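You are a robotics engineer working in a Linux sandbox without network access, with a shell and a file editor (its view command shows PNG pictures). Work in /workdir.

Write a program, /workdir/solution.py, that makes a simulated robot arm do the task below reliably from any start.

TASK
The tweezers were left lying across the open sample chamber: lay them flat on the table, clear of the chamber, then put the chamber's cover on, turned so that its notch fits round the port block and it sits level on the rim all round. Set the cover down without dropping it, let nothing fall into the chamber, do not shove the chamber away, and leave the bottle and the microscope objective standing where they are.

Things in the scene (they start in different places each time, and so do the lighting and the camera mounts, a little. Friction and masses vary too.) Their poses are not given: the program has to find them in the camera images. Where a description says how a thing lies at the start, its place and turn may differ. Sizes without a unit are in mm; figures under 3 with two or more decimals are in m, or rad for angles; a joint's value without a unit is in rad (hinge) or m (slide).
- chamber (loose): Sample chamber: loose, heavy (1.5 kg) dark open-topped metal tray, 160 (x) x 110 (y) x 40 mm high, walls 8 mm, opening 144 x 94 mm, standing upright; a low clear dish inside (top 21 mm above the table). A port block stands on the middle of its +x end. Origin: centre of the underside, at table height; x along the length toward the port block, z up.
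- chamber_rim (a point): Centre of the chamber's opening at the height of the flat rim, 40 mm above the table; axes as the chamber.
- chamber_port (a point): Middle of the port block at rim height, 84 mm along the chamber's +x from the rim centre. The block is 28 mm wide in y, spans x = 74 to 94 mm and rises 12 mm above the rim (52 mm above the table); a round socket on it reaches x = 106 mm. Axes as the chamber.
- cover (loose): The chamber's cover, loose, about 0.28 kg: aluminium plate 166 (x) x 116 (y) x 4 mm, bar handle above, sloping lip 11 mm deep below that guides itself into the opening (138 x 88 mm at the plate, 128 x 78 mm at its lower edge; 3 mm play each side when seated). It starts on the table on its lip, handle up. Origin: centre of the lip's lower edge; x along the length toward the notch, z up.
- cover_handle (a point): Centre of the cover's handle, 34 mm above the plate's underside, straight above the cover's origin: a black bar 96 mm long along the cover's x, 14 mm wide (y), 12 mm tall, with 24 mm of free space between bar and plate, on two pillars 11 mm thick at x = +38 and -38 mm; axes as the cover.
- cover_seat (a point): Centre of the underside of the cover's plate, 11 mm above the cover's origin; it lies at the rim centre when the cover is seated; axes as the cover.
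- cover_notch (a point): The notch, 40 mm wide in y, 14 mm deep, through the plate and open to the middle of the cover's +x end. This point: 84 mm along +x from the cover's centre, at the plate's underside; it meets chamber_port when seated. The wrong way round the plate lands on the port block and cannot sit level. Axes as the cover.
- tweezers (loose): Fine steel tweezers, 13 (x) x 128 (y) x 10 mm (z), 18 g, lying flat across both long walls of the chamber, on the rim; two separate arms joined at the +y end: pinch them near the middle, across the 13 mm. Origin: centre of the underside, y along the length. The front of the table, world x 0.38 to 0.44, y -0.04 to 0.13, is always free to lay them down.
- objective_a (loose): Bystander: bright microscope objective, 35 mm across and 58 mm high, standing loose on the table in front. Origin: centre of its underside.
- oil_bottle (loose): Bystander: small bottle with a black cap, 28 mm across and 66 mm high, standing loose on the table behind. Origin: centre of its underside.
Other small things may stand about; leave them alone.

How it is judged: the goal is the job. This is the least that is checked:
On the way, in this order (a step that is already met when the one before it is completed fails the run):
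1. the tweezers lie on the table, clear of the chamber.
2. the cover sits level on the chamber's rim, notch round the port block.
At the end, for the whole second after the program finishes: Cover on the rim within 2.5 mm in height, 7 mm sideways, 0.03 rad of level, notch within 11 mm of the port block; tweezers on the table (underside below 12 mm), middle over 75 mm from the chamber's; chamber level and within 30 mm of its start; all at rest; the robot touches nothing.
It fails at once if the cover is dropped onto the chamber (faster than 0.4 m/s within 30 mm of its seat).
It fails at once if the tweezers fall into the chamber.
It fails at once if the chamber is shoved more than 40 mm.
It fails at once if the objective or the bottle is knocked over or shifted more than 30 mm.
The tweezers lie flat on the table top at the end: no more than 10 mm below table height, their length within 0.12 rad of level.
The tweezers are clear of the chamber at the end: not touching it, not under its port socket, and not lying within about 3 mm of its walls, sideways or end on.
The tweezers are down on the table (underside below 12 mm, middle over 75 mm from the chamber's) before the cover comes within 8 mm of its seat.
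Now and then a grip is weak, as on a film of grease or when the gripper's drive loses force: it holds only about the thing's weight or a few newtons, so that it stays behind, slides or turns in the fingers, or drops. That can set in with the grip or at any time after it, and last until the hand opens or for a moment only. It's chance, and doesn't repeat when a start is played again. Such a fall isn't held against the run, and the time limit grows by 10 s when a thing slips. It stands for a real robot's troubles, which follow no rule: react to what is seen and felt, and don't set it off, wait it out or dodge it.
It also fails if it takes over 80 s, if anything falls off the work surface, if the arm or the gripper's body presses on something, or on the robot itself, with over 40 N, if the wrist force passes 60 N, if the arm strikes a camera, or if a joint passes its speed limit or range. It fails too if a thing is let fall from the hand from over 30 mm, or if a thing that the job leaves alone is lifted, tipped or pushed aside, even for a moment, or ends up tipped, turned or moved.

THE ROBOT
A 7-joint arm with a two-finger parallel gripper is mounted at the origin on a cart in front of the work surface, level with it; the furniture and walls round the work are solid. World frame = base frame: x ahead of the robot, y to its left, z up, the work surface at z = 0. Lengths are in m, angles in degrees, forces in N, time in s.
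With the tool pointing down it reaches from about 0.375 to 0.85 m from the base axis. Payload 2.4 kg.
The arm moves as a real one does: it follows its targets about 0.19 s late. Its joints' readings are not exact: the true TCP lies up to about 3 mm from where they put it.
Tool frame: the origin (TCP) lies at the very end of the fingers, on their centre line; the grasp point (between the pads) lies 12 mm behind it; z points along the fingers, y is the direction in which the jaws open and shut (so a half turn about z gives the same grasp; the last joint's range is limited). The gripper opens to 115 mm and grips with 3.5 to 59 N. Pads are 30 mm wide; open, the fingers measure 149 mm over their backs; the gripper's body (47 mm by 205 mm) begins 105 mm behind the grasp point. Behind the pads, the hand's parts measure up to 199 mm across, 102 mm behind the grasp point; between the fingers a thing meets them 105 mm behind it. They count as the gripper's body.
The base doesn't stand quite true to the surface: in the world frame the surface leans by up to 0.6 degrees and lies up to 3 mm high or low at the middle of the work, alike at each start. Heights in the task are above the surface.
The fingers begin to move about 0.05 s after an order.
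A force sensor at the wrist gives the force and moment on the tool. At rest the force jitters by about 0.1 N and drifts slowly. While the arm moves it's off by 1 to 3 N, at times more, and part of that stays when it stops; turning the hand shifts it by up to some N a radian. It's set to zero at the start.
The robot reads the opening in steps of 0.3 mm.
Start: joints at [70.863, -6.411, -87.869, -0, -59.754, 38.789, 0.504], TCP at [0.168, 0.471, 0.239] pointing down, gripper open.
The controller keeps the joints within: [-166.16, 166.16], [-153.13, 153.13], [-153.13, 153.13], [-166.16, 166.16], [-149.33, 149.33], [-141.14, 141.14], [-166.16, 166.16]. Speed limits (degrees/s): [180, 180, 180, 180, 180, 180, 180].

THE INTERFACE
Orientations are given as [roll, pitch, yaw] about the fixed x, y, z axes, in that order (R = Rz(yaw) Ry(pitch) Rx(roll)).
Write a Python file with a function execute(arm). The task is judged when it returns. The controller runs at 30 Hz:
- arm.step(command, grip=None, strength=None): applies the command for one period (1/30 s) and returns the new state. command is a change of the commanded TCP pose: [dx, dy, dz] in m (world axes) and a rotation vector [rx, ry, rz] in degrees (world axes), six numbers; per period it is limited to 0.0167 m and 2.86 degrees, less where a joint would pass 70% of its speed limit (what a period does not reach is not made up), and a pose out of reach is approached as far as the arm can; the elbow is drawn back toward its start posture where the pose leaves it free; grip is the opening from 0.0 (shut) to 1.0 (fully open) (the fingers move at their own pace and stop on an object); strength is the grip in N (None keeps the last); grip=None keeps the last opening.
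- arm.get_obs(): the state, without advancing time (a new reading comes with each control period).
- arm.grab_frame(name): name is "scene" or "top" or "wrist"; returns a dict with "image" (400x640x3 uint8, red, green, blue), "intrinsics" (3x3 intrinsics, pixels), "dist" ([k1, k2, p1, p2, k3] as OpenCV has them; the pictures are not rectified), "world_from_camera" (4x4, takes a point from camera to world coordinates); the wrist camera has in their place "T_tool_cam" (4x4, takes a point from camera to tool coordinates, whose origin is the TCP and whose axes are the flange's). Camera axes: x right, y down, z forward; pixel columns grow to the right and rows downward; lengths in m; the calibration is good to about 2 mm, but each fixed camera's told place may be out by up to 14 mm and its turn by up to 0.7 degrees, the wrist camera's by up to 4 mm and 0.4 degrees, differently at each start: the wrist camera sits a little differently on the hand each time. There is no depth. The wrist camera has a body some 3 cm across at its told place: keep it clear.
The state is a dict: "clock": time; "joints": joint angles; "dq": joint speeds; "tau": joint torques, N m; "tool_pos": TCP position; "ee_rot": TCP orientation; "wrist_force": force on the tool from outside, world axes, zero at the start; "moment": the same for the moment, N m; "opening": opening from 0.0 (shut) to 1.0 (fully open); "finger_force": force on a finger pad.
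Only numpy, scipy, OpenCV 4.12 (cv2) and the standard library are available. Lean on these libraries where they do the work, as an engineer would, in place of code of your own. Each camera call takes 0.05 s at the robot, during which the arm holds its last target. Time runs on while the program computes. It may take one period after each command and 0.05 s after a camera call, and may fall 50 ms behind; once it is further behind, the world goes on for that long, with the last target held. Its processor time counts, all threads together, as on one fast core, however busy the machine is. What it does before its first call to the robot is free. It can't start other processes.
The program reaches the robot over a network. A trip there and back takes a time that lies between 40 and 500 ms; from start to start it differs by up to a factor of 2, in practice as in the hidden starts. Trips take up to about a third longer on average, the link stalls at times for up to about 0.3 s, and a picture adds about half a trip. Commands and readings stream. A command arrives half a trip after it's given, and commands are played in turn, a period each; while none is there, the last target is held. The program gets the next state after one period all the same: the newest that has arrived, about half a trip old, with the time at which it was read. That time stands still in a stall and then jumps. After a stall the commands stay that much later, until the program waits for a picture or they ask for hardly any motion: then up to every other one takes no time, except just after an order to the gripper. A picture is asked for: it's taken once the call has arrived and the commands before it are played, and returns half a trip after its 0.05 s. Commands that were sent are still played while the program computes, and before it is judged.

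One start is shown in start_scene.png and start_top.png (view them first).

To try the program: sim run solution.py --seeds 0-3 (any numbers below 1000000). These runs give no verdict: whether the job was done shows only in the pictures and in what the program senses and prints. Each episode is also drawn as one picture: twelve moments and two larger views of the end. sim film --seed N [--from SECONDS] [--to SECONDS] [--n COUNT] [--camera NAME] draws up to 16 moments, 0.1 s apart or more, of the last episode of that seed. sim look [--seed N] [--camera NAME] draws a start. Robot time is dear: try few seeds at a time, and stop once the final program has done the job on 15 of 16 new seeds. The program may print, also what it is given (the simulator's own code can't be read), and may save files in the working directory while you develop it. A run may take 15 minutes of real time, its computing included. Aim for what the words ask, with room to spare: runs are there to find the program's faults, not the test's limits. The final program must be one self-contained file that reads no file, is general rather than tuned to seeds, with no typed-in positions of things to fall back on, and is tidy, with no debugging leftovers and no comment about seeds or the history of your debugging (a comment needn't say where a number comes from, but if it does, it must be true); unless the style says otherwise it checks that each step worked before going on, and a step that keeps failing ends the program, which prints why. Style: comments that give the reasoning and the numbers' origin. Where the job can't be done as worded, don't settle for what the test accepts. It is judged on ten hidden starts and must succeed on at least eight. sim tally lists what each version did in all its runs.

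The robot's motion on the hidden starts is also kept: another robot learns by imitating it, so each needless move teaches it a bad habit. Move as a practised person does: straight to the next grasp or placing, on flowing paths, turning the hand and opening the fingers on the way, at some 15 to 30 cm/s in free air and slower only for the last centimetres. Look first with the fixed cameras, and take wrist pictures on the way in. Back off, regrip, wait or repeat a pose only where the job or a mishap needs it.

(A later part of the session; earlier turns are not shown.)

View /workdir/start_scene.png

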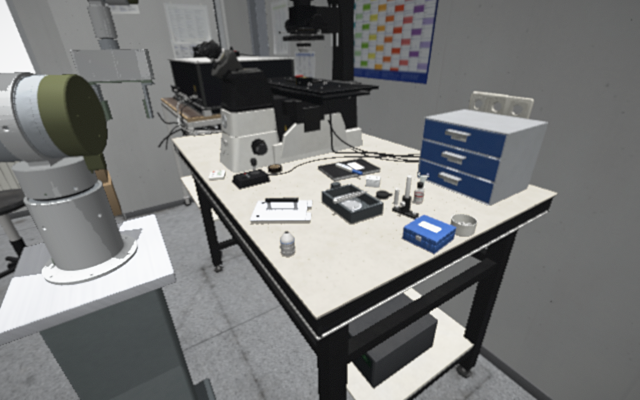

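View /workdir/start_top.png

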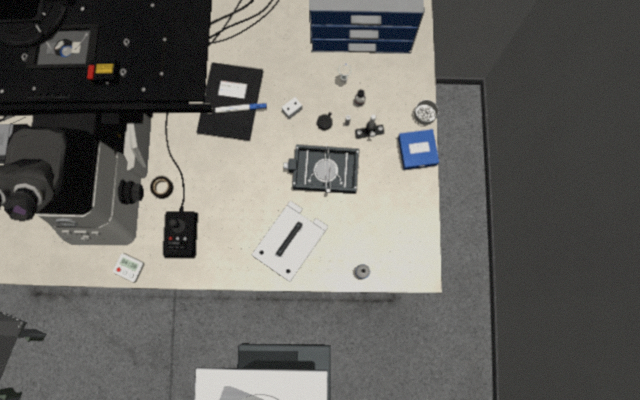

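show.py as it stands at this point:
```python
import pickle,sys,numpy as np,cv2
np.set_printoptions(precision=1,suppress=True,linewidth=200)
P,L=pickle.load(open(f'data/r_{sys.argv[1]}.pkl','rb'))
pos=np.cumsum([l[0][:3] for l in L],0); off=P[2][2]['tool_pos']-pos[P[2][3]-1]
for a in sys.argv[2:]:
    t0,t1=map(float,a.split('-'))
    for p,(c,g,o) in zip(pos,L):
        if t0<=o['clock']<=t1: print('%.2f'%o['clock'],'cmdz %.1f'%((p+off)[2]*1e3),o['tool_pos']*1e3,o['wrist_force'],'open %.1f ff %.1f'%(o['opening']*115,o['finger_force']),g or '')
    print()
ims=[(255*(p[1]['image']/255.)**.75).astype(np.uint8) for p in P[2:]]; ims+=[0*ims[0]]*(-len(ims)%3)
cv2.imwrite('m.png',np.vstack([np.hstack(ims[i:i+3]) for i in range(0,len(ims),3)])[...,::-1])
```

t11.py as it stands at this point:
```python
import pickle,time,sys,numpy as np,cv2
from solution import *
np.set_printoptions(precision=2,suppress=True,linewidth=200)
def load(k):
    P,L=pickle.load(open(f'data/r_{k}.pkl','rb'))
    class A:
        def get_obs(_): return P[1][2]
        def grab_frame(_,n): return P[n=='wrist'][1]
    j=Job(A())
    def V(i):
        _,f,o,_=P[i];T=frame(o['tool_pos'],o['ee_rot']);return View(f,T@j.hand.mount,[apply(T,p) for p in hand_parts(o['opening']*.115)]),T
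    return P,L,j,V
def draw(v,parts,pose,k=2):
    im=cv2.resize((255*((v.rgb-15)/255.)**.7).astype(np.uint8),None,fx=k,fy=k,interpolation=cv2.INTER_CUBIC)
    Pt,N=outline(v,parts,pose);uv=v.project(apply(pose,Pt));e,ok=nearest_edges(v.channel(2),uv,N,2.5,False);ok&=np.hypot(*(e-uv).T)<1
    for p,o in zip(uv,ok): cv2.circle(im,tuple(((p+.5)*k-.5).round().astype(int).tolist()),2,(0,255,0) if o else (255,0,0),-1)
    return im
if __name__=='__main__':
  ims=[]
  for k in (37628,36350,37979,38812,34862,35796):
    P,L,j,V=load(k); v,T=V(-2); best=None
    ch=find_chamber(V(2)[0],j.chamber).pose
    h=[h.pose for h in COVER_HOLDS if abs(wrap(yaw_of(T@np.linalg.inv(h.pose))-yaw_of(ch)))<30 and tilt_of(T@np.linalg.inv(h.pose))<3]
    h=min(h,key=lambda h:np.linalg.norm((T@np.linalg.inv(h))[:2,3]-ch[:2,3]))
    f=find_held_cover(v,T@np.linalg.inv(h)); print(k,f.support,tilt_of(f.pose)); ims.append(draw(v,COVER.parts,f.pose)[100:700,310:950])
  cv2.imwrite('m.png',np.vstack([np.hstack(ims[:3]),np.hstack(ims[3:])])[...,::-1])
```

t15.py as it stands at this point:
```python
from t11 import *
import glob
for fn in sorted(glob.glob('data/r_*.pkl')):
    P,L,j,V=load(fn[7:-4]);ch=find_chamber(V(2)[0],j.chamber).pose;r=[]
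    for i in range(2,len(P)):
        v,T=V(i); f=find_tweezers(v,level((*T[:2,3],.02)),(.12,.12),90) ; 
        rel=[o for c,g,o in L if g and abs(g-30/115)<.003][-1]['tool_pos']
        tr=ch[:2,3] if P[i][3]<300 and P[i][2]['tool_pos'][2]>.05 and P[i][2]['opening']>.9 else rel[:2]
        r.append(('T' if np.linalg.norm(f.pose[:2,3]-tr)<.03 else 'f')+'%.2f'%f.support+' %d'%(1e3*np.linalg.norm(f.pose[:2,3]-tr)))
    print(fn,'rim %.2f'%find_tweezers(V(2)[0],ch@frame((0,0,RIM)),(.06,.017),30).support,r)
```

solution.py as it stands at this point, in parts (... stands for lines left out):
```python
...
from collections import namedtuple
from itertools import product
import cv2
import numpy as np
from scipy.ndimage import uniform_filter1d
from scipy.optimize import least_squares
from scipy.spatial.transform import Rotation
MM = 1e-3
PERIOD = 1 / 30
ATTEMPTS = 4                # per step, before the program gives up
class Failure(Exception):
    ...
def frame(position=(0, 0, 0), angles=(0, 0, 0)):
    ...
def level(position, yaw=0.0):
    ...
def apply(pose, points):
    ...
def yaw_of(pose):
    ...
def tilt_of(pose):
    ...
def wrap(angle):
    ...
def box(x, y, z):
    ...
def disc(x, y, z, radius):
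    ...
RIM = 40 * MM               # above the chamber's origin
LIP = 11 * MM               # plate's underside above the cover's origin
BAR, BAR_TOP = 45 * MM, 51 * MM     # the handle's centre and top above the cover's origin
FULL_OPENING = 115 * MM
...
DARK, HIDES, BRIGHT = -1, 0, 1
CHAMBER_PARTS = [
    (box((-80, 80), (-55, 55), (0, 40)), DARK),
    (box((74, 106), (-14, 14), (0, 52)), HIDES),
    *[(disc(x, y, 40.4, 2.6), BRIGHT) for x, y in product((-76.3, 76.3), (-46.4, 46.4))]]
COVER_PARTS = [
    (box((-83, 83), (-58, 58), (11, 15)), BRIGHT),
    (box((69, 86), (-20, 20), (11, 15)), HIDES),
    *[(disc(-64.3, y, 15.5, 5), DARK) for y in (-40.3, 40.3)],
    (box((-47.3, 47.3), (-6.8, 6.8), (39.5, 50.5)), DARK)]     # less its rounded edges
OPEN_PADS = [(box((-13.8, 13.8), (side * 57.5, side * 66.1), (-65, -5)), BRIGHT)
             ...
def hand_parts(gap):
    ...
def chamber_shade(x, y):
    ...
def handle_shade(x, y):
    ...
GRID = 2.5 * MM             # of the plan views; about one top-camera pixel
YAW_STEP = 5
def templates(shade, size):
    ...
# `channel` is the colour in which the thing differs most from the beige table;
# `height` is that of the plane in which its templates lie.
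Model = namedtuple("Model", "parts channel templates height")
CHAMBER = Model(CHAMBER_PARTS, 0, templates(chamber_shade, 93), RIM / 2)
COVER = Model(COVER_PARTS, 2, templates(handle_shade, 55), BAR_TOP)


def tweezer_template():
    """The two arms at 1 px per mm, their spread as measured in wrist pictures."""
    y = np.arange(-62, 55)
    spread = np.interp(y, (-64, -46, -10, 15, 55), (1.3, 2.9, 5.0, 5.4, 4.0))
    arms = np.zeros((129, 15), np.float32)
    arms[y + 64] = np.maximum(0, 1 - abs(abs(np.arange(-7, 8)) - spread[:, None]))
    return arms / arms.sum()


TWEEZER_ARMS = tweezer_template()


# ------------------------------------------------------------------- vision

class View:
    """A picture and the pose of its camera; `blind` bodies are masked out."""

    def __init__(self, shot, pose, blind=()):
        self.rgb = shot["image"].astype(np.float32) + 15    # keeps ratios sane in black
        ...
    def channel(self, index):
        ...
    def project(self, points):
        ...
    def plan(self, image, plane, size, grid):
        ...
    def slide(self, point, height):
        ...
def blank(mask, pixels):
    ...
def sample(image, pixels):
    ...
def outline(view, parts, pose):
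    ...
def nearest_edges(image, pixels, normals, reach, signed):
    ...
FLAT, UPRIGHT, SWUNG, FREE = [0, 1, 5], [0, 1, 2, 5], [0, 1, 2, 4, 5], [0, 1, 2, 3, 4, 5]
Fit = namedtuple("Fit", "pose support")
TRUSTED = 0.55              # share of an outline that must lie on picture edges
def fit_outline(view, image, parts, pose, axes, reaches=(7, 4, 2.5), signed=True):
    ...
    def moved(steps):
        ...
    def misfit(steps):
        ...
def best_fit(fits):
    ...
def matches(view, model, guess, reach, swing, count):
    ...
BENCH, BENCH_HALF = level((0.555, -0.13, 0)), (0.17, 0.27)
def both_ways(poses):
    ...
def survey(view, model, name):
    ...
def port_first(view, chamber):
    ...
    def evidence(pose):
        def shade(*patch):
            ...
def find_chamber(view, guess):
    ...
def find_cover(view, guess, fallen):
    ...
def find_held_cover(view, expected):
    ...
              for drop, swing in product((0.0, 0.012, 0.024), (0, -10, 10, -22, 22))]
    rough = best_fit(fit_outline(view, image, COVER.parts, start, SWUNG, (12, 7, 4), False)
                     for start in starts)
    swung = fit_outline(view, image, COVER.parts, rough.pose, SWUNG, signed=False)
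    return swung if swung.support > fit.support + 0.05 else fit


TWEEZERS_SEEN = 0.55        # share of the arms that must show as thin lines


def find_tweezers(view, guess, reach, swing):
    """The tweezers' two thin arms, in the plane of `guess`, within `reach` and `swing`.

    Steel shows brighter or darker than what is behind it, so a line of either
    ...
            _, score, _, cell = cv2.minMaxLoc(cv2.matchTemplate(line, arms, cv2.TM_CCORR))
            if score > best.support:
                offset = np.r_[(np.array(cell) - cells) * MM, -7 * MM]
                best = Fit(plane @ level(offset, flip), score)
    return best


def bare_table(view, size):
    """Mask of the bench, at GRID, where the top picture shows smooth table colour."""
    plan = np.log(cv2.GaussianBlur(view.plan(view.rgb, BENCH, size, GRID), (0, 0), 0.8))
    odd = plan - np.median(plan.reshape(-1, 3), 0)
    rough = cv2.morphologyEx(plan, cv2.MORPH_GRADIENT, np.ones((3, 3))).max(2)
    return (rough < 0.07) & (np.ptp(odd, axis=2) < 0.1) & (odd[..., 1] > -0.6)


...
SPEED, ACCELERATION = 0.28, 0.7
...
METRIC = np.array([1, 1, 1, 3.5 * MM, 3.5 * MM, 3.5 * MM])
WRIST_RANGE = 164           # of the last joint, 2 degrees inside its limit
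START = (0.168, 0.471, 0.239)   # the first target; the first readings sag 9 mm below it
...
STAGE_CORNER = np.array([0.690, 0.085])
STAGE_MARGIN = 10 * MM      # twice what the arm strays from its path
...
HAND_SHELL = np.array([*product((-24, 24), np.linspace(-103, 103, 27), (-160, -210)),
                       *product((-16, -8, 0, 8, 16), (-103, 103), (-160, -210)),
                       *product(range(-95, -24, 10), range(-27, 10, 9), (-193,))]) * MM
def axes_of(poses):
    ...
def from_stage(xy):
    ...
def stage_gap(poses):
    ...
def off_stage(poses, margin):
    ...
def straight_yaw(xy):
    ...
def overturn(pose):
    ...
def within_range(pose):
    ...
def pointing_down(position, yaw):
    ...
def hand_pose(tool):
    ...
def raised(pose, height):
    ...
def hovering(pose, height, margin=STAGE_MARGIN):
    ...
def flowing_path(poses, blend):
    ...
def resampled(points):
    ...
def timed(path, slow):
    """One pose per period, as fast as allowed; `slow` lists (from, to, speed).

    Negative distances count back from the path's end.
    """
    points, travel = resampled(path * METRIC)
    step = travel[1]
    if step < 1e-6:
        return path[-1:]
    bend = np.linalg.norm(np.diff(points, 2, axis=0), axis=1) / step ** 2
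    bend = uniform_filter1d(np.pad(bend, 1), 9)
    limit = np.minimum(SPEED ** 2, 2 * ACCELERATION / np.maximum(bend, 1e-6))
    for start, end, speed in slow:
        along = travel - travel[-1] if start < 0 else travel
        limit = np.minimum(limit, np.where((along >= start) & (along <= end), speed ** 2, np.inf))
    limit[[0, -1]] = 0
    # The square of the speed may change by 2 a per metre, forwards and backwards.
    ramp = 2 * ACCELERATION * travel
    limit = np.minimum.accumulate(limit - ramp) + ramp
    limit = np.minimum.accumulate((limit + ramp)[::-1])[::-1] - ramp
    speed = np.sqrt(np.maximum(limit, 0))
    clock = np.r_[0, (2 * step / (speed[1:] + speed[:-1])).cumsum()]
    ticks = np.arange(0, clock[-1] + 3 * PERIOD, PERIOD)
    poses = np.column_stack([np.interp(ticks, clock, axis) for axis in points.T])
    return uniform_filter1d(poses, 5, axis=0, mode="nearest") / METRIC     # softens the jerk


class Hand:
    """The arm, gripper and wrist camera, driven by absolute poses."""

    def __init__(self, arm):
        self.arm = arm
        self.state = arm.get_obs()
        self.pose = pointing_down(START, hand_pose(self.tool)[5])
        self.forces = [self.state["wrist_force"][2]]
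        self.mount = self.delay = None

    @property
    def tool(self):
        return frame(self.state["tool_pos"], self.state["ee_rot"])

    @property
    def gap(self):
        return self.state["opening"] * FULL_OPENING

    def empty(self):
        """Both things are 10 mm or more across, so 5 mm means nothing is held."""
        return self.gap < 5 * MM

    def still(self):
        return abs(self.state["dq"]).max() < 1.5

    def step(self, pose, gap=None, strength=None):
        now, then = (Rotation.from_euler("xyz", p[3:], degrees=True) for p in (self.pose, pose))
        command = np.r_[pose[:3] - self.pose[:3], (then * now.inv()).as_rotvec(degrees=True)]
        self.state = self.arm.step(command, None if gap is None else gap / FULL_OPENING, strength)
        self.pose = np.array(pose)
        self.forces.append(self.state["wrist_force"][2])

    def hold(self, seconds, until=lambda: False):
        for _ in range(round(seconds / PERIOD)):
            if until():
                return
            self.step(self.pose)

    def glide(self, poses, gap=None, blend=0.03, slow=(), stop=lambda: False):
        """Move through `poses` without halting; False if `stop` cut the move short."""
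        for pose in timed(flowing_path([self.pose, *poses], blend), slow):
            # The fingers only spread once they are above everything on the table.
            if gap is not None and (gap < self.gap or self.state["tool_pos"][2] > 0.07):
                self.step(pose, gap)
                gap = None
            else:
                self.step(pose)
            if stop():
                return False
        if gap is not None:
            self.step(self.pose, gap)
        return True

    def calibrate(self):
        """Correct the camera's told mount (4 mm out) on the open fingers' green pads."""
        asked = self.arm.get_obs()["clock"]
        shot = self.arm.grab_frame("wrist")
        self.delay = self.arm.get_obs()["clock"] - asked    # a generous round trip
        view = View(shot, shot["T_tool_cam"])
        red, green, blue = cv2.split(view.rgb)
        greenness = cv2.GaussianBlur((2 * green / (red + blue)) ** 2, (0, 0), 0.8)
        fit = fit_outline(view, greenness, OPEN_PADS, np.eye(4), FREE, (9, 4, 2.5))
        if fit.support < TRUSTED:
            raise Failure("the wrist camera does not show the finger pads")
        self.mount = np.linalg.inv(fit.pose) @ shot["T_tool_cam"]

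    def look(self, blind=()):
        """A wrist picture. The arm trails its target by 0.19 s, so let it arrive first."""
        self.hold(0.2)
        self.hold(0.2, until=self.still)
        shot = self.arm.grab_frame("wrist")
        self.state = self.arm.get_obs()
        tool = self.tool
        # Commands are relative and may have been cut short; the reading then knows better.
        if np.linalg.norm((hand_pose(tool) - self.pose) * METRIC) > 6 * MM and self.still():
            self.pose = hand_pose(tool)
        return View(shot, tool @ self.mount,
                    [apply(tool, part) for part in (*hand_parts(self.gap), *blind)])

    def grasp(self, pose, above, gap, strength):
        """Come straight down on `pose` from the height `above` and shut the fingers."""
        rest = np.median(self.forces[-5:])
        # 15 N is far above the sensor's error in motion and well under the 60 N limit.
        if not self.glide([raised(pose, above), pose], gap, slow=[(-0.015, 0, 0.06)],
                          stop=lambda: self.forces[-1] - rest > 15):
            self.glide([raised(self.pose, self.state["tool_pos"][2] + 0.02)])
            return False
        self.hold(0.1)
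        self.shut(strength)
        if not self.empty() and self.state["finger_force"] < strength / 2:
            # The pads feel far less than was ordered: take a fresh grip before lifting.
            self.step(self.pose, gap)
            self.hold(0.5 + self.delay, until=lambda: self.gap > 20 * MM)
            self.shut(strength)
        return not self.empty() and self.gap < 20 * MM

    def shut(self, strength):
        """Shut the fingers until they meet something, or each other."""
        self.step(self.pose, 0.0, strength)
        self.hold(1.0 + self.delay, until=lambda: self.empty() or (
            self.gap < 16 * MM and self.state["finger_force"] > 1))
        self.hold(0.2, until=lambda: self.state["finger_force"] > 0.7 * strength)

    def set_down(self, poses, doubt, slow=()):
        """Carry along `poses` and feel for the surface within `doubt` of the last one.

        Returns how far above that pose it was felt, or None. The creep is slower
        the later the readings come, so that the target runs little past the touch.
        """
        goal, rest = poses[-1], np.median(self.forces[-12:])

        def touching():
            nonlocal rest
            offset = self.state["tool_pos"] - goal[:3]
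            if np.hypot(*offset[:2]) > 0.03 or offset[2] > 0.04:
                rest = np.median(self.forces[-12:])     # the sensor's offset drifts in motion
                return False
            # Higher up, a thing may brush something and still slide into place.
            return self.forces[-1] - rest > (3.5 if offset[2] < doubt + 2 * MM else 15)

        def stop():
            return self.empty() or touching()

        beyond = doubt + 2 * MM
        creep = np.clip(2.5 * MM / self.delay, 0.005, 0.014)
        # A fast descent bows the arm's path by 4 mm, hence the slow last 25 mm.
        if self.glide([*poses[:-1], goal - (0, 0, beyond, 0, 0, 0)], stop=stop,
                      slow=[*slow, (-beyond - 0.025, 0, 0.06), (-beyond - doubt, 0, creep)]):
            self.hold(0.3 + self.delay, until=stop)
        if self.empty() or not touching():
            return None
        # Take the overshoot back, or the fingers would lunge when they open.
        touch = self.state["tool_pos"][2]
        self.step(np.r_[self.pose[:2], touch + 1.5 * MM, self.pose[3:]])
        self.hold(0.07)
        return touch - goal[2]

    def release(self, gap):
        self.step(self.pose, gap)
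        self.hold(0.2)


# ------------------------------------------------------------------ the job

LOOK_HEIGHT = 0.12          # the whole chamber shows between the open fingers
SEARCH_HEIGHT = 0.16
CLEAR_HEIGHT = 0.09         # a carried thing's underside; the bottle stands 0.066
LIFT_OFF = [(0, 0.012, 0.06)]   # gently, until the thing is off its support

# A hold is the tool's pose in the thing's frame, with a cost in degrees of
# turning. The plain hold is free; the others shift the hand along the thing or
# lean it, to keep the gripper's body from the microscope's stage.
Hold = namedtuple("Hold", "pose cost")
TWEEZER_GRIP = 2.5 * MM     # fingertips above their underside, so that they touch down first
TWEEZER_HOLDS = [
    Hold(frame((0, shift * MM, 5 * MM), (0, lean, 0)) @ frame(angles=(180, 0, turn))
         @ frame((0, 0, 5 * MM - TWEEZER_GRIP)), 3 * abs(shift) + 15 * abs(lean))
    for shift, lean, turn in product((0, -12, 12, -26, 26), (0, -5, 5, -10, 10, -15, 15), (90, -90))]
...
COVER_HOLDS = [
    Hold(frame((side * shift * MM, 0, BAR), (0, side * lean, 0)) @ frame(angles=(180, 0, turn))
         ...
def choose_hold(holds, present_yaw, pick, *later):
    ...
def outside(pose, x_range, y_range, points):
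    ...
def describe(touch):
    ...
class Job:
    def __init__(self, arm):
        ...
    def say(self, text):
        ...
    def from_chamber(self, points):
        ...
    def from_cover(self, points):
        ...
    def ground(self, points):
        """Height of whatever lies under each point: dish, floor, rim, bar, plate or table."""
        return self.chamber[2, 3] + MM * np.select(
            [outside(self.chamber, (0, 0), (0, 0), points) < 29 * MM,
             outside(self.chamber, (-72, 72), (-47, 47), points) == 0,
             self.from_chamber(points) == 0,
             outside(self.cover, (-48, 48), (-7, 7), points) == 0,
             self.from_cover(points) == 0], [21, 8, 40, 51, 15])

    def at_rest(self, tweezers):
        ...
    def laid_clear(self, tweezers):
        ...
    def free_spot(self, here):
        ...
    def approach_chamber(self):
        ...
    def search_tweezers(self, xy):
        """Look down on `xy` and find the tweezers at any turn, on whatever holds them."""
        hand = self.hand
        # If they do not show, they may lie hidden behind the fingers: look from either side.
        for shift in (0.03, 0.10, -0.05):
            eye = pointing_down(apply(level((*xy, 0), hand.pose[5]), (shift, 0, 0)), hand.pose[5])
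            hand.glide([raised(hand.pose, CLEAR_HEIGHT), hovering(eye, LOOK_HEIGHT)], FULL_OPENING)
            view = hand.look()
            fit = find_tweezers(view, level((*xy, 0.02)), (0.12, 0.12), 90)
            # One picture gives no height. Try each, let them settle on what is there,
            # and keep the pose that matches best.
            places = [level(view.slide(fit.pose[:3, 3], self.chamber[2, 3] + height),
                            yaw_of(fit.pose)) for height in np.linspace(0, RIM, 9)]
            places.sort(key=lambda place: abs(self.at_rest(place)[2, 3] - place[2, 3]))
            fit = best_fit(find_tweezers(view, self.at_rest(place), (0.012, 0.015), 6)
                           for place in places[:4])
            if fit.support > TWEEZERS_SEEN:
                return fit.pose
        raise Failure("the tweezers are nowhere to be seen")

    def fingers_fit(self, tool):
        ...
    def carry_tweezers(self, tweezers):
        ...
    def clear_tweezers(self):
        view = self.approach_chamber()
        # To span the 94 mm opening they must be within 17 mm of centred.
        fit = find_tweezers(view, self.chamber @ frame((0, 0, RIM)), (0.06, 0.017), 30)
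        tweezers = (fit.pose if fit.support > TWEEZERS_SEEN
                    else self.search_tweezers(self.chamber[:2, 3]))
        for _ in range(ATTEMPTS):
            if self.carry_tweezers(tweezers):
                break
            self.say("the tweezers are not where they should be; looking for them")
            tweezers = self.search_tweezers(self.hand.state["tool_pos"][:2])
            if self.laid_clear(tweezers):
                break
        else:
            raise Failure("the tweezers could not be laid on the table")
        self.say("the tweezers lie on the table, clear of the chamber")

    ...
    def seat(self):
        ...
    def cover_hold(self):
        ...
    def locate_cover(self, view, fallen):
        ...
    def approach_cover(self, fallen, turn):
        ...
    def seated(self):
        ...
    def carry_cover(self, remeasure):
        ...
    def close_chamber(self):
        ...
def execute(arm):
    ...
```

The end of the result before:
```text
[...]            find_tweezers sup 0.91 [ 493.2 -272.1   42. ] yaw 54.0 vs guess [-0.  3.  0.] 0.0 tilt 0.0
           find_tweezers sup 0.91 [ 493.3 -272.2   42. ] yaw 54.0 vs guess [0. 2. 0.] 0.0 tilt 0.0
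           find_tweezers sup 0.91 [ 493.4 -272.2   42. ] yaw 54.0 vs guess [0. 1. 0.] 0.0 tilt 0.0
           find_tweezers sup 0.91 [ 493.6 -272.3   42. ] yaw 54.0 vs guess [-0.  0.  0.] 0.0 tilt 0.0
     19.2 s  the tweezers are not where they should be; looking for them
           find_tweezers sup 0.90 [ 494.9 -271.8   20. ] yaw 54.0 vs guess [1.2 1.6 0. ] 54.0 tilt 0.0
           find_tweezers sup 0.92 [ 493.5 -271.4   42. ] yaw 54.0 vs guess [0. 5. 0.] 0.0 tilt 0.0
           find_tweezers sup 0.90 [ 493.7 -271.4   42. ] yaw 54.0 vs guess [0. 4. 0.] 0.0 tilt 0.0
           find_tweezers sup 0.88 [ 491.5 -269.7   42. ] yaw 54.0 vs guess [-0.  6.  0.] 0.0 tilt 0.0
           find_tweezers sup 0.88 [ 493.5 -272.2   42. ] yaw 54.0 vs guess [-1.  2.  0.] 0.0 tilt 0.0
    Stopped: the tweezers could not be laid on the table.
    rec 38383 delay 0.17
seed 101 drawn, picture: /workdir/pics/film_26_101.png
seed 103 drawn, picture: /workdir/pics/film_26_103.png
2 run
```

```bash
cd /workdir; python3 show.py 39993; cp m.png m2.png; python3 show.py 38383 10.5-12 | cut -c1-90
```

View /workdir/m2.png

View /workdir/m.png

```text
10.51 cmdz 66.6 [ 489.1 -234.6  100.9] [-1.6 -0.2 -1.4] open 58.5 ff 0.0 
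10.54 cmdz 63.1 [ 489.5 -240.8   97.3] [-0.9 -0.  -0.8] open 54.3 ff 0.0 
10.57 cmdz 60.3 [ 489.6 -245.2   94.3] [-1.3  0.5  0.2] open 51.4 ff 0.0 
10.61 cmdz 57.8 [ 489.6 -251.9   88.8] [-2.8 -1.6 -0.6] open 46.1 ff 0.0 
10.64 cmdz 55.7 [ 489.5 -256.5   84.1] [-1.9 -1.4 -0.1] open 42.2 ff 0.0 
10.67 cmdz 53.7 [ 489.5 -259.5   80.6] [-3.2 -1.9 -0.4] open 38.9 ff 0.0 
10.70 cmdz 51.7 [ 489.5 -262.6   76. ] [-2.1 -2.2 -1.5] open 35.7 ff 0.0 
10.72 cmdz 49.7 [ 489.5 -264.4   72.8] [-2.4 -1.7 -2.2] open 34.0 ff 0.0 
10.78 cmdz 47.9 [ 490.2 -267.1   67.9] [-3.4 -0.6 -1.5] open 32.7 ff 0.0 
10.81 cmdz 46.5 [ 491.4 -268.7   65.7] [-3.8 -1.2 -1.8] open 32.4 ff 0.0 
10.84 cmdz 45.4 [ 493.  -270.2   64. ] [-1.9 -1.5 -1.3] open 32.1 ff 0.0 
10.88 cmdz 44.7 [ 494.5 -271.4   62.3] [-0.9 -1.2 -0.3] open 32.1 ff 0.0 
10.90 cmdz 44.4 [ 495.1 -271.8   60.9] [-1.5 -1.7  0.1] open 32.1 ff 0.0 
10.94 cmdz 44.2 [ 495.1 -272.    58.1] [-1.7 -1.5 -0.2] open 32.1 ff 0.0 
10.97 cmdz 44.2 [ 494.6 -271.7   55.5] [-1.5 -1.1 -0. ] open 32.1 ff 0.0 
11.01 cmdz 44.2 [ 494.7 -271.4   54.4] [-2.7  2.2 15. ] open 32.1 ff 8.1 
11.03 cmdz 44.2 [ 494.5 -271.7   54.5] [-5.7  0.8 20.7] open 32.1 ff 10.2 
11.06 cmdz 44.2 [ 494.6 -271.7   54.4] [-6.8  0.6 27.4] open 32.1 ff 14.2 
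11.11 cmdz 44.2 [ 494.6 -271.7   54.4] [-8.1  2.9 33.3] open 32.1 ff 16.8 
11.14 cmdz 44.2 [ 494.6 -271.7   54.3] [-8.9  3.  34.4] open 32.1 ff 17.5 
11.18 cmdz 44.2 [ 494.8 -271.5   54.2] [-9.2  3.5 35.9] open 32.1 ff 17.9 
11.21 cmdz 44.2 [ 495.  -271.3   54.1] [-8.5  5.1 36.8] open 32.1 ff 18.6 
11.24 cmdz 44.2 [ 495.1 -271.1   53.9] [-8.5  5.7 37.8] open 31.7 ff 19.1 
11.28 cmdz 44.2 [ 495.5 -270.6   54. ] [-7.2  8.  40.1] open 30.1 ff 20.4 
11.31 cmdz 44.2 [ 496.1 -269.8   54.3] [-4.3 12.4 33.2] open 27.1 ff 16.0 
11.33 cmdz 44.2 [ 496.8 -268.8   54.2] [-4.4 14.6 41.5] open 24.5 ff 21.3 
11.37 cmdz 44.2 [ 497.9 -267.3   54.1] [-2.5 18.7 40.2] open 20.6 ff 20.2 
11.41 cmdz 44.2 [ 499.2 -265.4   54.1] [ 0.7 23.3 38.9] open 16.0 ff 19.9 
11.44 cmdz 44.2 [ 499.9 -264.6   54.1] [ 0.8 22.4 39.5] open 13.7 ff 20.0 
11.47 cmdz 44.7 [ 499.9 -264.5   54.1] [ 0.8 22.3 39.2] open 13.4 ff 19.8 
11.51 cmdz 45.4 [ 499.6 -265.    54.1] [ 0.2 20.8 39.4] open 14.7 ff 20.0 
11.53 cmdz 46.4 [ 499.5 -265.2   54.1] [-0.3 20.9 40. ] open 15.0 ff 20.1 
11.57 cmdz 47.9 [ 499.6 -265.    54.1] [-0.5 21.6 39.5] open 14.4 ff 20.0 
11.61 cmdz 49.7 [ 499.9 -264.6   54.1] [ 0.2 22.3 39.2] open 13.7 ff 19.9 
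11.64 cmdz 51.6 [ 499.9 -264.6   54.1] [ 0.4 22.  39.3] open 13.7 ff 19.9 
11.68 cmdz 53.7 [ 499.7 -264.9   54.1] [-0.  21.1 39.2] open 14.4 ff 20.0 
11.71 cmdz 55.9 [ 499.5 -265.1   54.1] [-0.5 20.9 39.6] open 14.7 ff 20.1 
11.74 cmdz 58.5 [ 499.6 -264.9   54.1] [-0.2 21.3 39.7] open 14.4 ff 20.0 
11.77 cmdz 61.6 [ 499.8 -264.7   54.1] [ 0.3 21.5 39.6] open 14.1 ff 20.0 
11.80 cmdz 65.4 [ 499.9 -264.6   54.1] [ 0.4 21.9 39.7] open 13.7 ff 19.9 
11.83 cmdz 69.7 [ 499.7 -264.8   54.1] [-0.1 21.7 39.5] open 14.1 ff 20.0 
11.88 cmdz 74.2 [ 499.6 -265.    54.1] [ 0.9 20.4 36.1] open 14.7 ff 18.3 
11.91 cmdz 78.5 [ 499.6 -265.    54.2] [ 2.5 19.4 27.7] open 14.7 ff 14.1 
11.93 cmdz 82.3 [ 499.6 -264.9   54.3] [ 3.9 19.  23.1] open 14.4 ff 11.8 
11.97 cmdz 85.4 [ 499.2 -266.7   54.5] [3.5 8.6 6.5] open 8.5 ff 3.1
```

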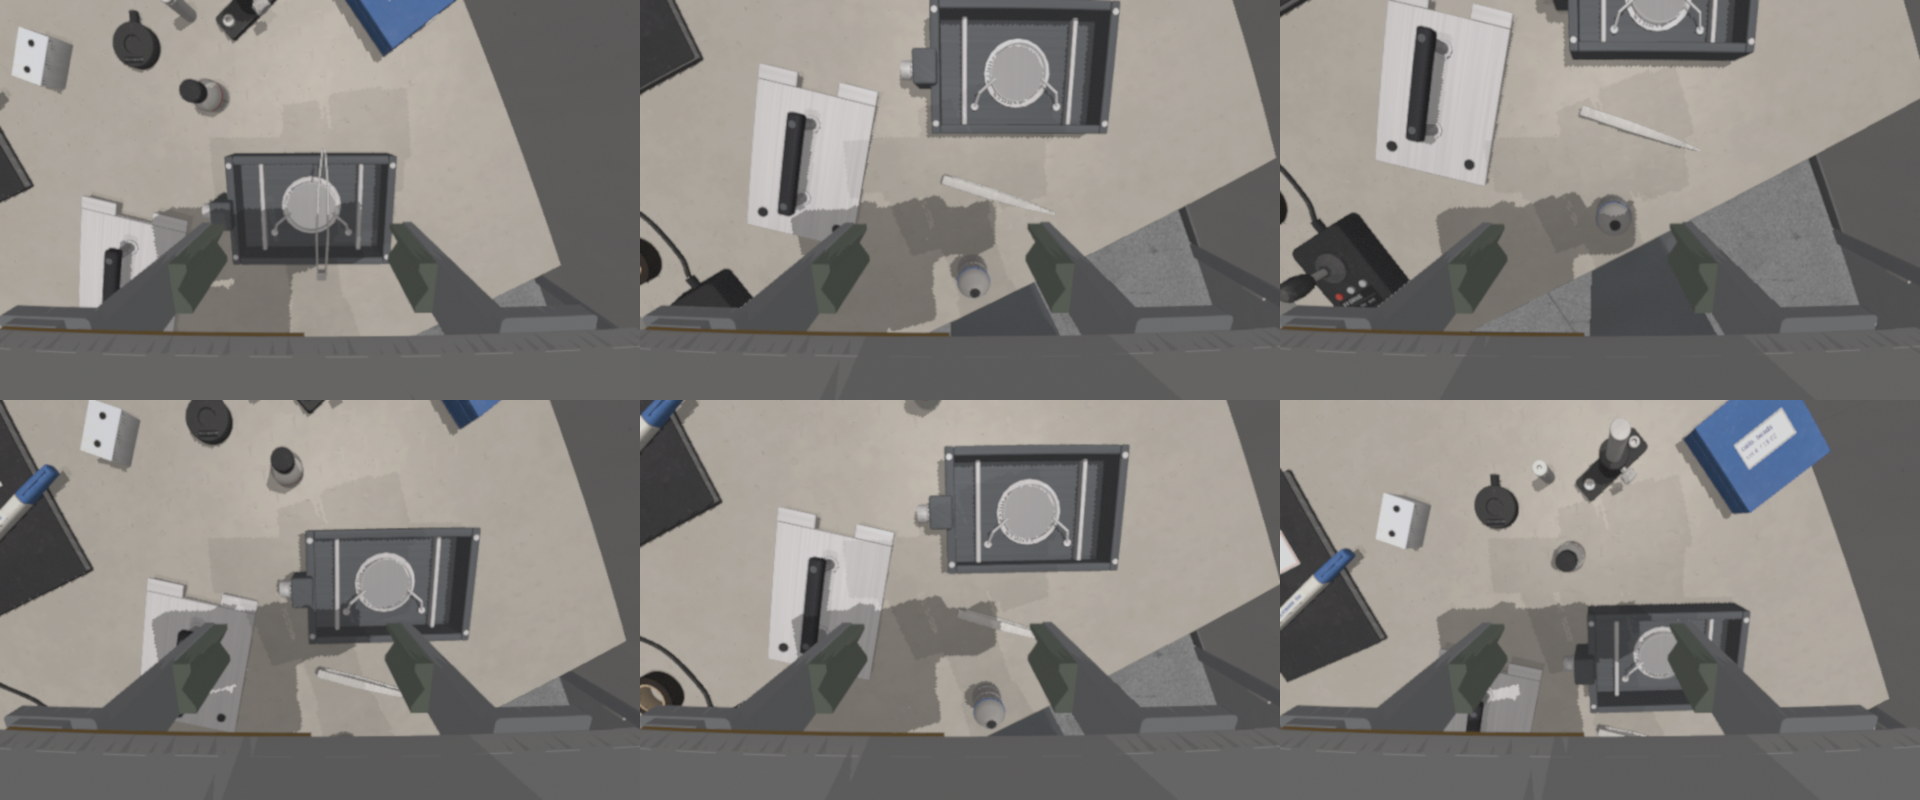

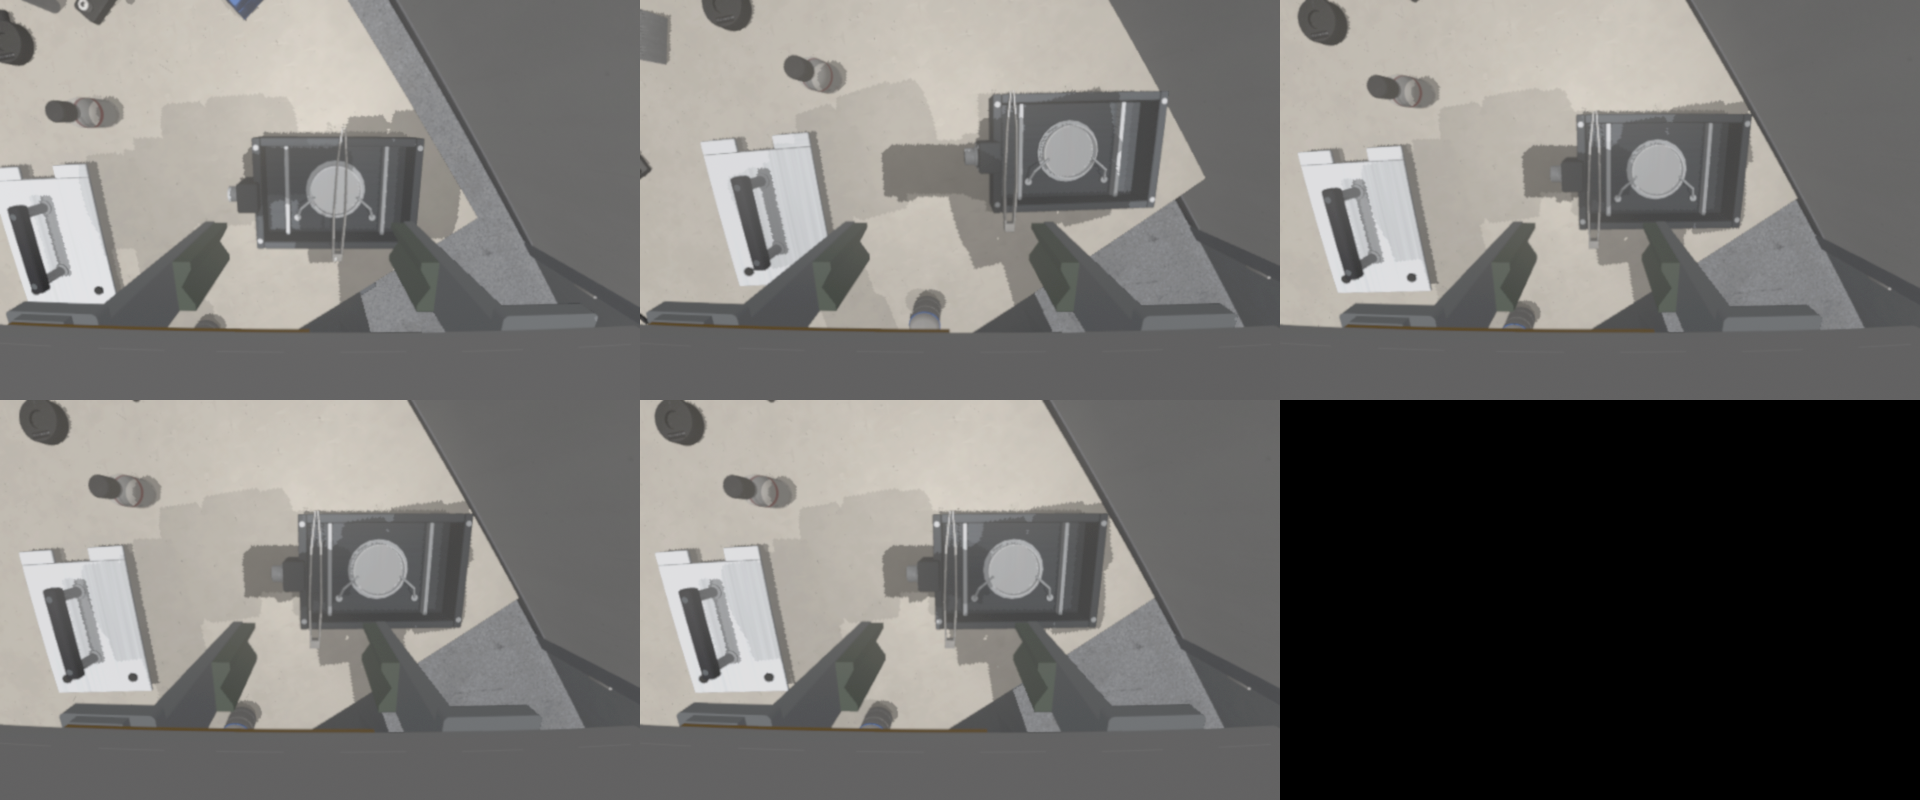

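```bash
cd /workdir; mkdir -p keep; cp data/r_39993.pkl data/r_side.pkl; cp data/r_38383.pkl data/r_port.pkl; cat > t16.py <<'E'
from t11 import *
import glob
for fn in sorted(glob.glob('data/r_[0-9]*.pkl')):
    P,L,j,V=load(fn[7:-4]);v,T=V(2);ch=find_chamber(v,j.chamber).pose
    f=find_tweezers(v,ch@frame((0,0,RIM)),(.06,.017),30)
    w=cv2.GaussianBlur(np.log(v.rgb[...,0]/v.rgb[...,2]),(0,0),.7)
    a=v.plan(w,f.pose@level((0,0,.007)),(15,129),MM)[TWEEZER_ARMS>TWEEZER_ARMS.max()*.6]
    c=v.plan(w,ch@level((0,0,RIM)),(150,100),MM); g=v.plan(v.channel(1),ch@level((0,0,RIM)),(150,100),MM); c=c[g<np.percentile(g,60)]
    print(fn,'arms',np.percentile(a,(10,50,90)),'chamber',np.percentile(c,(10,50,90)),'table %.2f'%np.median(w[:200]))
P,L,j,V=load('side');ims=[]
for i in (3,4,5,6):
    v,T=V(i)
    if i==3:
        def gp(uv):
            u=cv2.undistortPoints(np.array([[uv]],float),*v.lens)[0,0];return v.slide(apply(np.linalg.inv(v.to_camera),[*u,1]),.012)
        a,b=gp((302,178)),gp((415,213));print(np.linalg.norm(a-b));tr=level((a+b)/2,np.degrees(np.arctan2(*(a-b)[1::-1]))-90)
    ims.append(((v.plan(v.rgb,tr,(200,800),.0002)-100)*2).clip(0,255).astype(np.uint8))
cv2.imwrite('m.png',np.hstack(ims)[...,::-1]);print(tr[:3,3],yaw_of(tr))
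E
python3 t16.py
```

View /workdir/m.png

```text
data/r_33398.pkl arms [-0.01  0.03  0.04] chamber [-0.06 -0.06 -0.04] table 0.11
data/r_34862.pkl arms [0.04 0.05 0.06] chamber [-0.01  0.    0.01] table 0.07
data/r_35796.pkl arms [0.07 0.08 0.09] chamber [-0.02 -0.01 -0.  ] table 0.16
data/r_36350.pkl arms [0.03 0.04 0.06] chamber [-0.06 -0.05  0.03] table 0.12
data/r_37628.pkl arms [0.03 0.04 0.06] chamber [-0.05 -0.04 -0.03] table 0.15
data/r_37979.pkl arms [0.02 0.05 0.05] chamber [-0.03 -0.    0.03] table 0.13
data/r_38383.pkl arms [0.   0.01 0.03] chamber [-0.04 -0.01  0.02] table 0.07
data/r_38451.pkl arms [0.02 0.03 0.04] chamber [-0.04 -0.03 -0.01] table 0.11
data/r_38693.pkl arms [0.04 0.05 0.05] chamber [-0.01  0.01  0.03] table 0.10
data/r_38711.pkl arms [0.02 0.03 0.03] chamber [-0.06 -0.05 -0.04] table 0.10
data/r_38776.pkl arms [0.02 0.03 0.04] chamber [-0.04 -0.02 -0.  ] table 0.10
data/r_38812.pkl arms [0.04 0.08 0.11] chamber [-0.01  0.01  0.02] table 0.10
data/r_38842.pkl arms [0.04 0.05 0.07] chamber [-0.03 -0.03 -0.02] table 0.05
data/r_39993.pkl arms [0.01 0.03 0.04] chamber [-0.05 -0.04 -0.03] table 0.11
data/r_40322.pkl arms [0.04 0.05 0.06] chamber [-0.07 -0.07 -0.05] table 0.13
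data/r_40963.pkl arms [0.07 0.08 0.09] chamber [0.01 0.03 0.06] table 0.16
0.12785468336454114
[ 0.45 -0.15  0.01] -46.468294178944326
```

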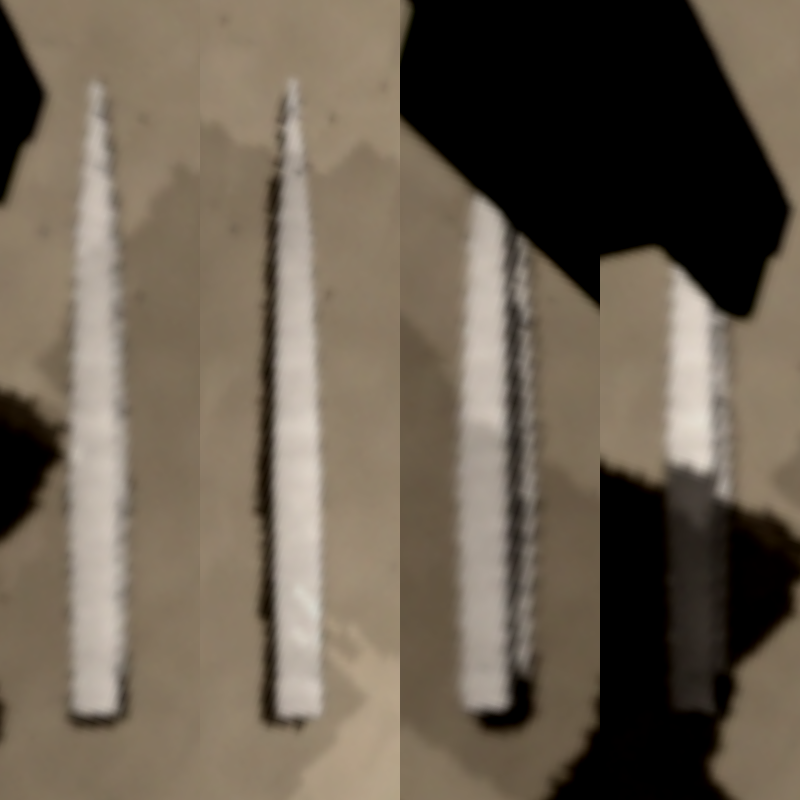

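```bash
cd /workdir; python3 - <<'E'
s=open('solution.py').read()
def rep(a,b):
    global s
    assert s.count(a)==1,a
    s=s.replace(a,b)
def between(a,b,new):
    global s
    i=s.index(a);j=s.index(b,i); s=s[:i]+new+s[j:]
between("def tweezer_template","# ------------------------------------------------------------------- vision",'''def line_pair(along, half_width):
    """Two mirrored lines at 1 px per mm, of total weight 1, in a 15 x 129 template."""
    y = np.arange(along[0], along[-1] + 1)
    lines = np.zeros((129, 15), np.float32)
    lines[y + 64] = np.maximum(
        0, 1 - abs(abs(np.arange(-7, 8)) - np.interp(y, along, half_width)[:, None]))
    return lines / lines.sum()


# The tweezers from tip to heel, measured in wrist pictures: the two arms, or,
# when a fall has left them on their side, one blade's rising and falling edge.
TWEEZER_ARMS = line_pair((-62, -46, -10, 15, 54), (1.5, 2.9, 5.0, 5.4, 4.0))
TWEEZER_BLADE = (line_pair((-60, -45, -25, 0, 63), (1.2, 2.8, 3.9, 4.3, 4.3))
                 * np.sign(np.arange(7, -8, -1), dtype=np.float32))


''')
between("TWEEZERS_SEEN","def bare_table",'''TWEEZERS_SEEN = 0.6         # share of their template that must show


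def find_tweezers(view, guess, reach, swing, fallen):
    """The tweezers in the plane of `guess`, within `reach` (x, y) and `swing` of it.

    Contrast counts only up to 8 %, so one strong line cannot pass for two.
    """
    cells = np.round(np.array(reach) / MM).astype(int)
    size = tuple((2 * cells + TWEEZER_ARMS.shape[::-1]).tolist())
    light = np.log(view.channel(1) / np.median(view.rgb[::4, ::4, 1]))
    seen = view.seen.astype(np.float32)
    best = Fit(guess, 0.0)
    for turn in np.arange(-swing, swing + 1, 2):
        plane = guess @ level((0, 0, 7 * MM), turn)     # what shows of them is the upper part
        plan = cv2.blur(view.plan(light, plane, size, MM), (1, 5))
        hidden = view.plan(seen, plane, size, MM) < 0.5
        # Steel may be darker than what lies behind it, but is not as dark as the chamber.
        steel = plan > -0.5
        left, right = plan - np.roll(plan, 2, 1), plan - np.roll(plan, -2, 1)
        line = np.maximum(np.minimum(left, right), -np.maximum(left, right) * steel)
        line = np.clip(line / 0.08, 0, 1)
        # Seen aslant the arms look up to 1 mm off, which still earns most of the credit.
        line = np.maximum(line, 0.7 * cv2.dilate(line, np.ones((1, 3))))
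        line[hidden] = 0.35     # neither for a match nor against it
        cues = [(line, TWEEZER_ARMS)]
        if fallen:
            edge = np.clip((np.roll(plan, -1, 1) - np.roll(plan, 1, 1)) / 0.08, -1, 1)
            edge[hidden | (cv2.dilate(plan, np.ones((1, 3))) < -0.35)] = 0
            cues.append((edge, TWEEZER_BLADE))
        for (cue, template), flip in product(cues, (0, 180)):
            scores = cv2.matchTemplate(cue, template[::-1] if flip else template, cv2.TM_CCORR)
            _, score, _, cell = cv2.minMaxLoc(scores)
            if score > best.support:
                offset = np.r_[(np.array(cell) - cells) * MM, -7 * MM]
                best = Fit(plane @ level(offset, flip), score)
    return best


''')
rep("(0.12, 0.12), 90)","(0.12, 0.12), 90, fallen=True)")
rep("(0.012, 0.015), 6)","(0.012, 0.015), 6, fallen=True)")
rep("(0.06, 0.017), 30)","(0.06, 0.017), 30,\n                            fallen=False)")
rep("dish, floor, rim, bar, plate or table","dish, floor, port, rim, bar, plate, table")
rep("             self.from_chamber(points) == 0,\n","             outside(self.chamber, (74, 106), (-14, 14), points) == 0,\n             self.from_chamber(points) == 0,\n")
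rep("[21, 8, 40, 51, 15]","[21, 8, 52, 40, 51, 15]")
rep("(0, -12, 12, -26, 26)","(0, -12, 12, -24, 24, -36, 36)")
between("        rest = np.median(self.forces[-5:])","        self.shut(strength)\n        if not",'''        rest = np.median(self.forces[-5:])

        def blocked():      # 10 N is well above the sensor's error in motion
            return self.forces[-1] - rest > 10

        if self.glide([raised(pose, above), pose], gap, slow=[(-0.015, 0, 0.06)], stop=blocked):
            # The fingers take 0.2 s to arrive, so they may start 3 mm before the arm has.
            self.hold(0.5, until=lambda: blocked() or self.state["tool_pos"][2] < pose[2] + 3 * MM)
        if blocked():
            self.step(raised(self.pose, self.state["tool_pos"][2] + 3 * MM))
            return False
''')
open('solution.py','w').write(s)
E
cat > t15.py <<'E'
from t11 import *
import glob
for fn in sorted(glob.glob('data/r_*.pkl')):
    if fn[7:-4] in('39993','38383'): continue
    P,L,j,V=load(fn[7:-4]);ch=find_chamber(V(2)[0],j.chamber).pose;r=[]
    for i in range(2,len(P)):
        v,T=V(i); c=apply(T,(-.03,0,0)); t=time.time();f=find_tweezers(v,level((*c[:2],.02)),(.12,.12),90,True);t=time.time()-t
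        rel=[o['tool_pos'] for c,g,o in L if g and abs(g-30/115)<.003] or [np.array([.45,-.15,0]) if 'side' in fn else np.array([.493,-.271,0])]
        tr=ch[:2,3] if i==2 or (i==3 and len(P)==7 and P[i][2]['opening']>.9) else rel[-1][:2]
        d=np.linalg.norm(f.pose[:2,3]-tr); r.append(('T' if d<.045 else 'f')+'%.2f %d'%(f.support,d*1e3))
    print(fn,'rim %.2f'%find_tweezers(V(2)[0],ch@frame((0,0,RIM)),(.06,.017),30,False).support,r,round(t,2))
E
OMP_NUM_THREADS=1 python3 t15.py
```

```text
data/r_33398.pkl rim 0.80 ['T0.76 16', 'T0.48 12', 'f0.49 234', 'f0.50 153'] 0.39
data/r_34862.pkl rim 0.73 ['f0.74 52', 'f0.70 48', 'T0.88 8', 'f0.51 280', 'f0.48 235'] 0.35
data/r_35796.pkl rim 0.91 ['T0.84 9', 'f0.55 369', 'T0.90 5', 'T0.89 4'] 0.36
data/r_36350.pkl rim 0.89 ['T0.85 15', 'f0.53 255', 'f0.50 218', 'f0.50 150'] 0.43
data/r_37628.pkl rim 0.77 ['T0.75 6', 'T0.90 12', 'f0.70 127', 'f0.58 189'] 0.42
data/r_37979.pkl rim 0.79 ['f0.82 52', 'T0.87 6', 'f0.53 242', 'f0.52 251'] 0.39
data/r_38451.pkl rim 0.81 ['T0.79 12', 'f0.73 147', 'T0.90 4', 'f0.57 221', 'f0.56 222'] 0.41
data/r_38693.pkl rim 0.86 ['T0.76 21', 'f0.68 213', 'f0.51 260', 'f0.61 142'] 0.38
data/r_38711.pkl rim 0.75 ['T0.72 19', 'f0.72 133', 'T0.93 9', 'f0.49 234', 'f0.49 163'] 0.42
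data/r_38776.pkl rim 0.80 ['T0.73 21', 'T0.59 3', 'f0.49 302', 'f0.49 236'] 0.4
data/r_38812.pkl rim 0.81 ['T0.80 6', 'T0.60 3', 'T0.92 12', 'T0.89 22', 'T0.80 25'] 0.39
data/r_38842.pkl rim 0.84 ['T0.77 14', 'f0.46 188', 'f0.51 329', 'f0.54 189'] 0.41
data/r_40322.pkl rim 0.66 ['T0.61 21', 'f0.54 141', 'f0.52 103', 'f0.79 60'] 0.42
data/r_40963.pkl rim 0.87 ['T0.78 14', 'f0.62 205', 'f0.50 323', 'f0.57 316'] 0.42
data/r_port.pkl rim 0.86 ['T0.85 6', 'f0.78 54', 'T0.86 1', 'T0.87 1', 'T0.87 1'] 0.41
data/r_side.pkl rim 0.74 ['T0.76 13', 'T0.91 7', 'T0.84 13', 'f0.56 218', 'f0.54 151', 'f0.49 187'] 0.41
```

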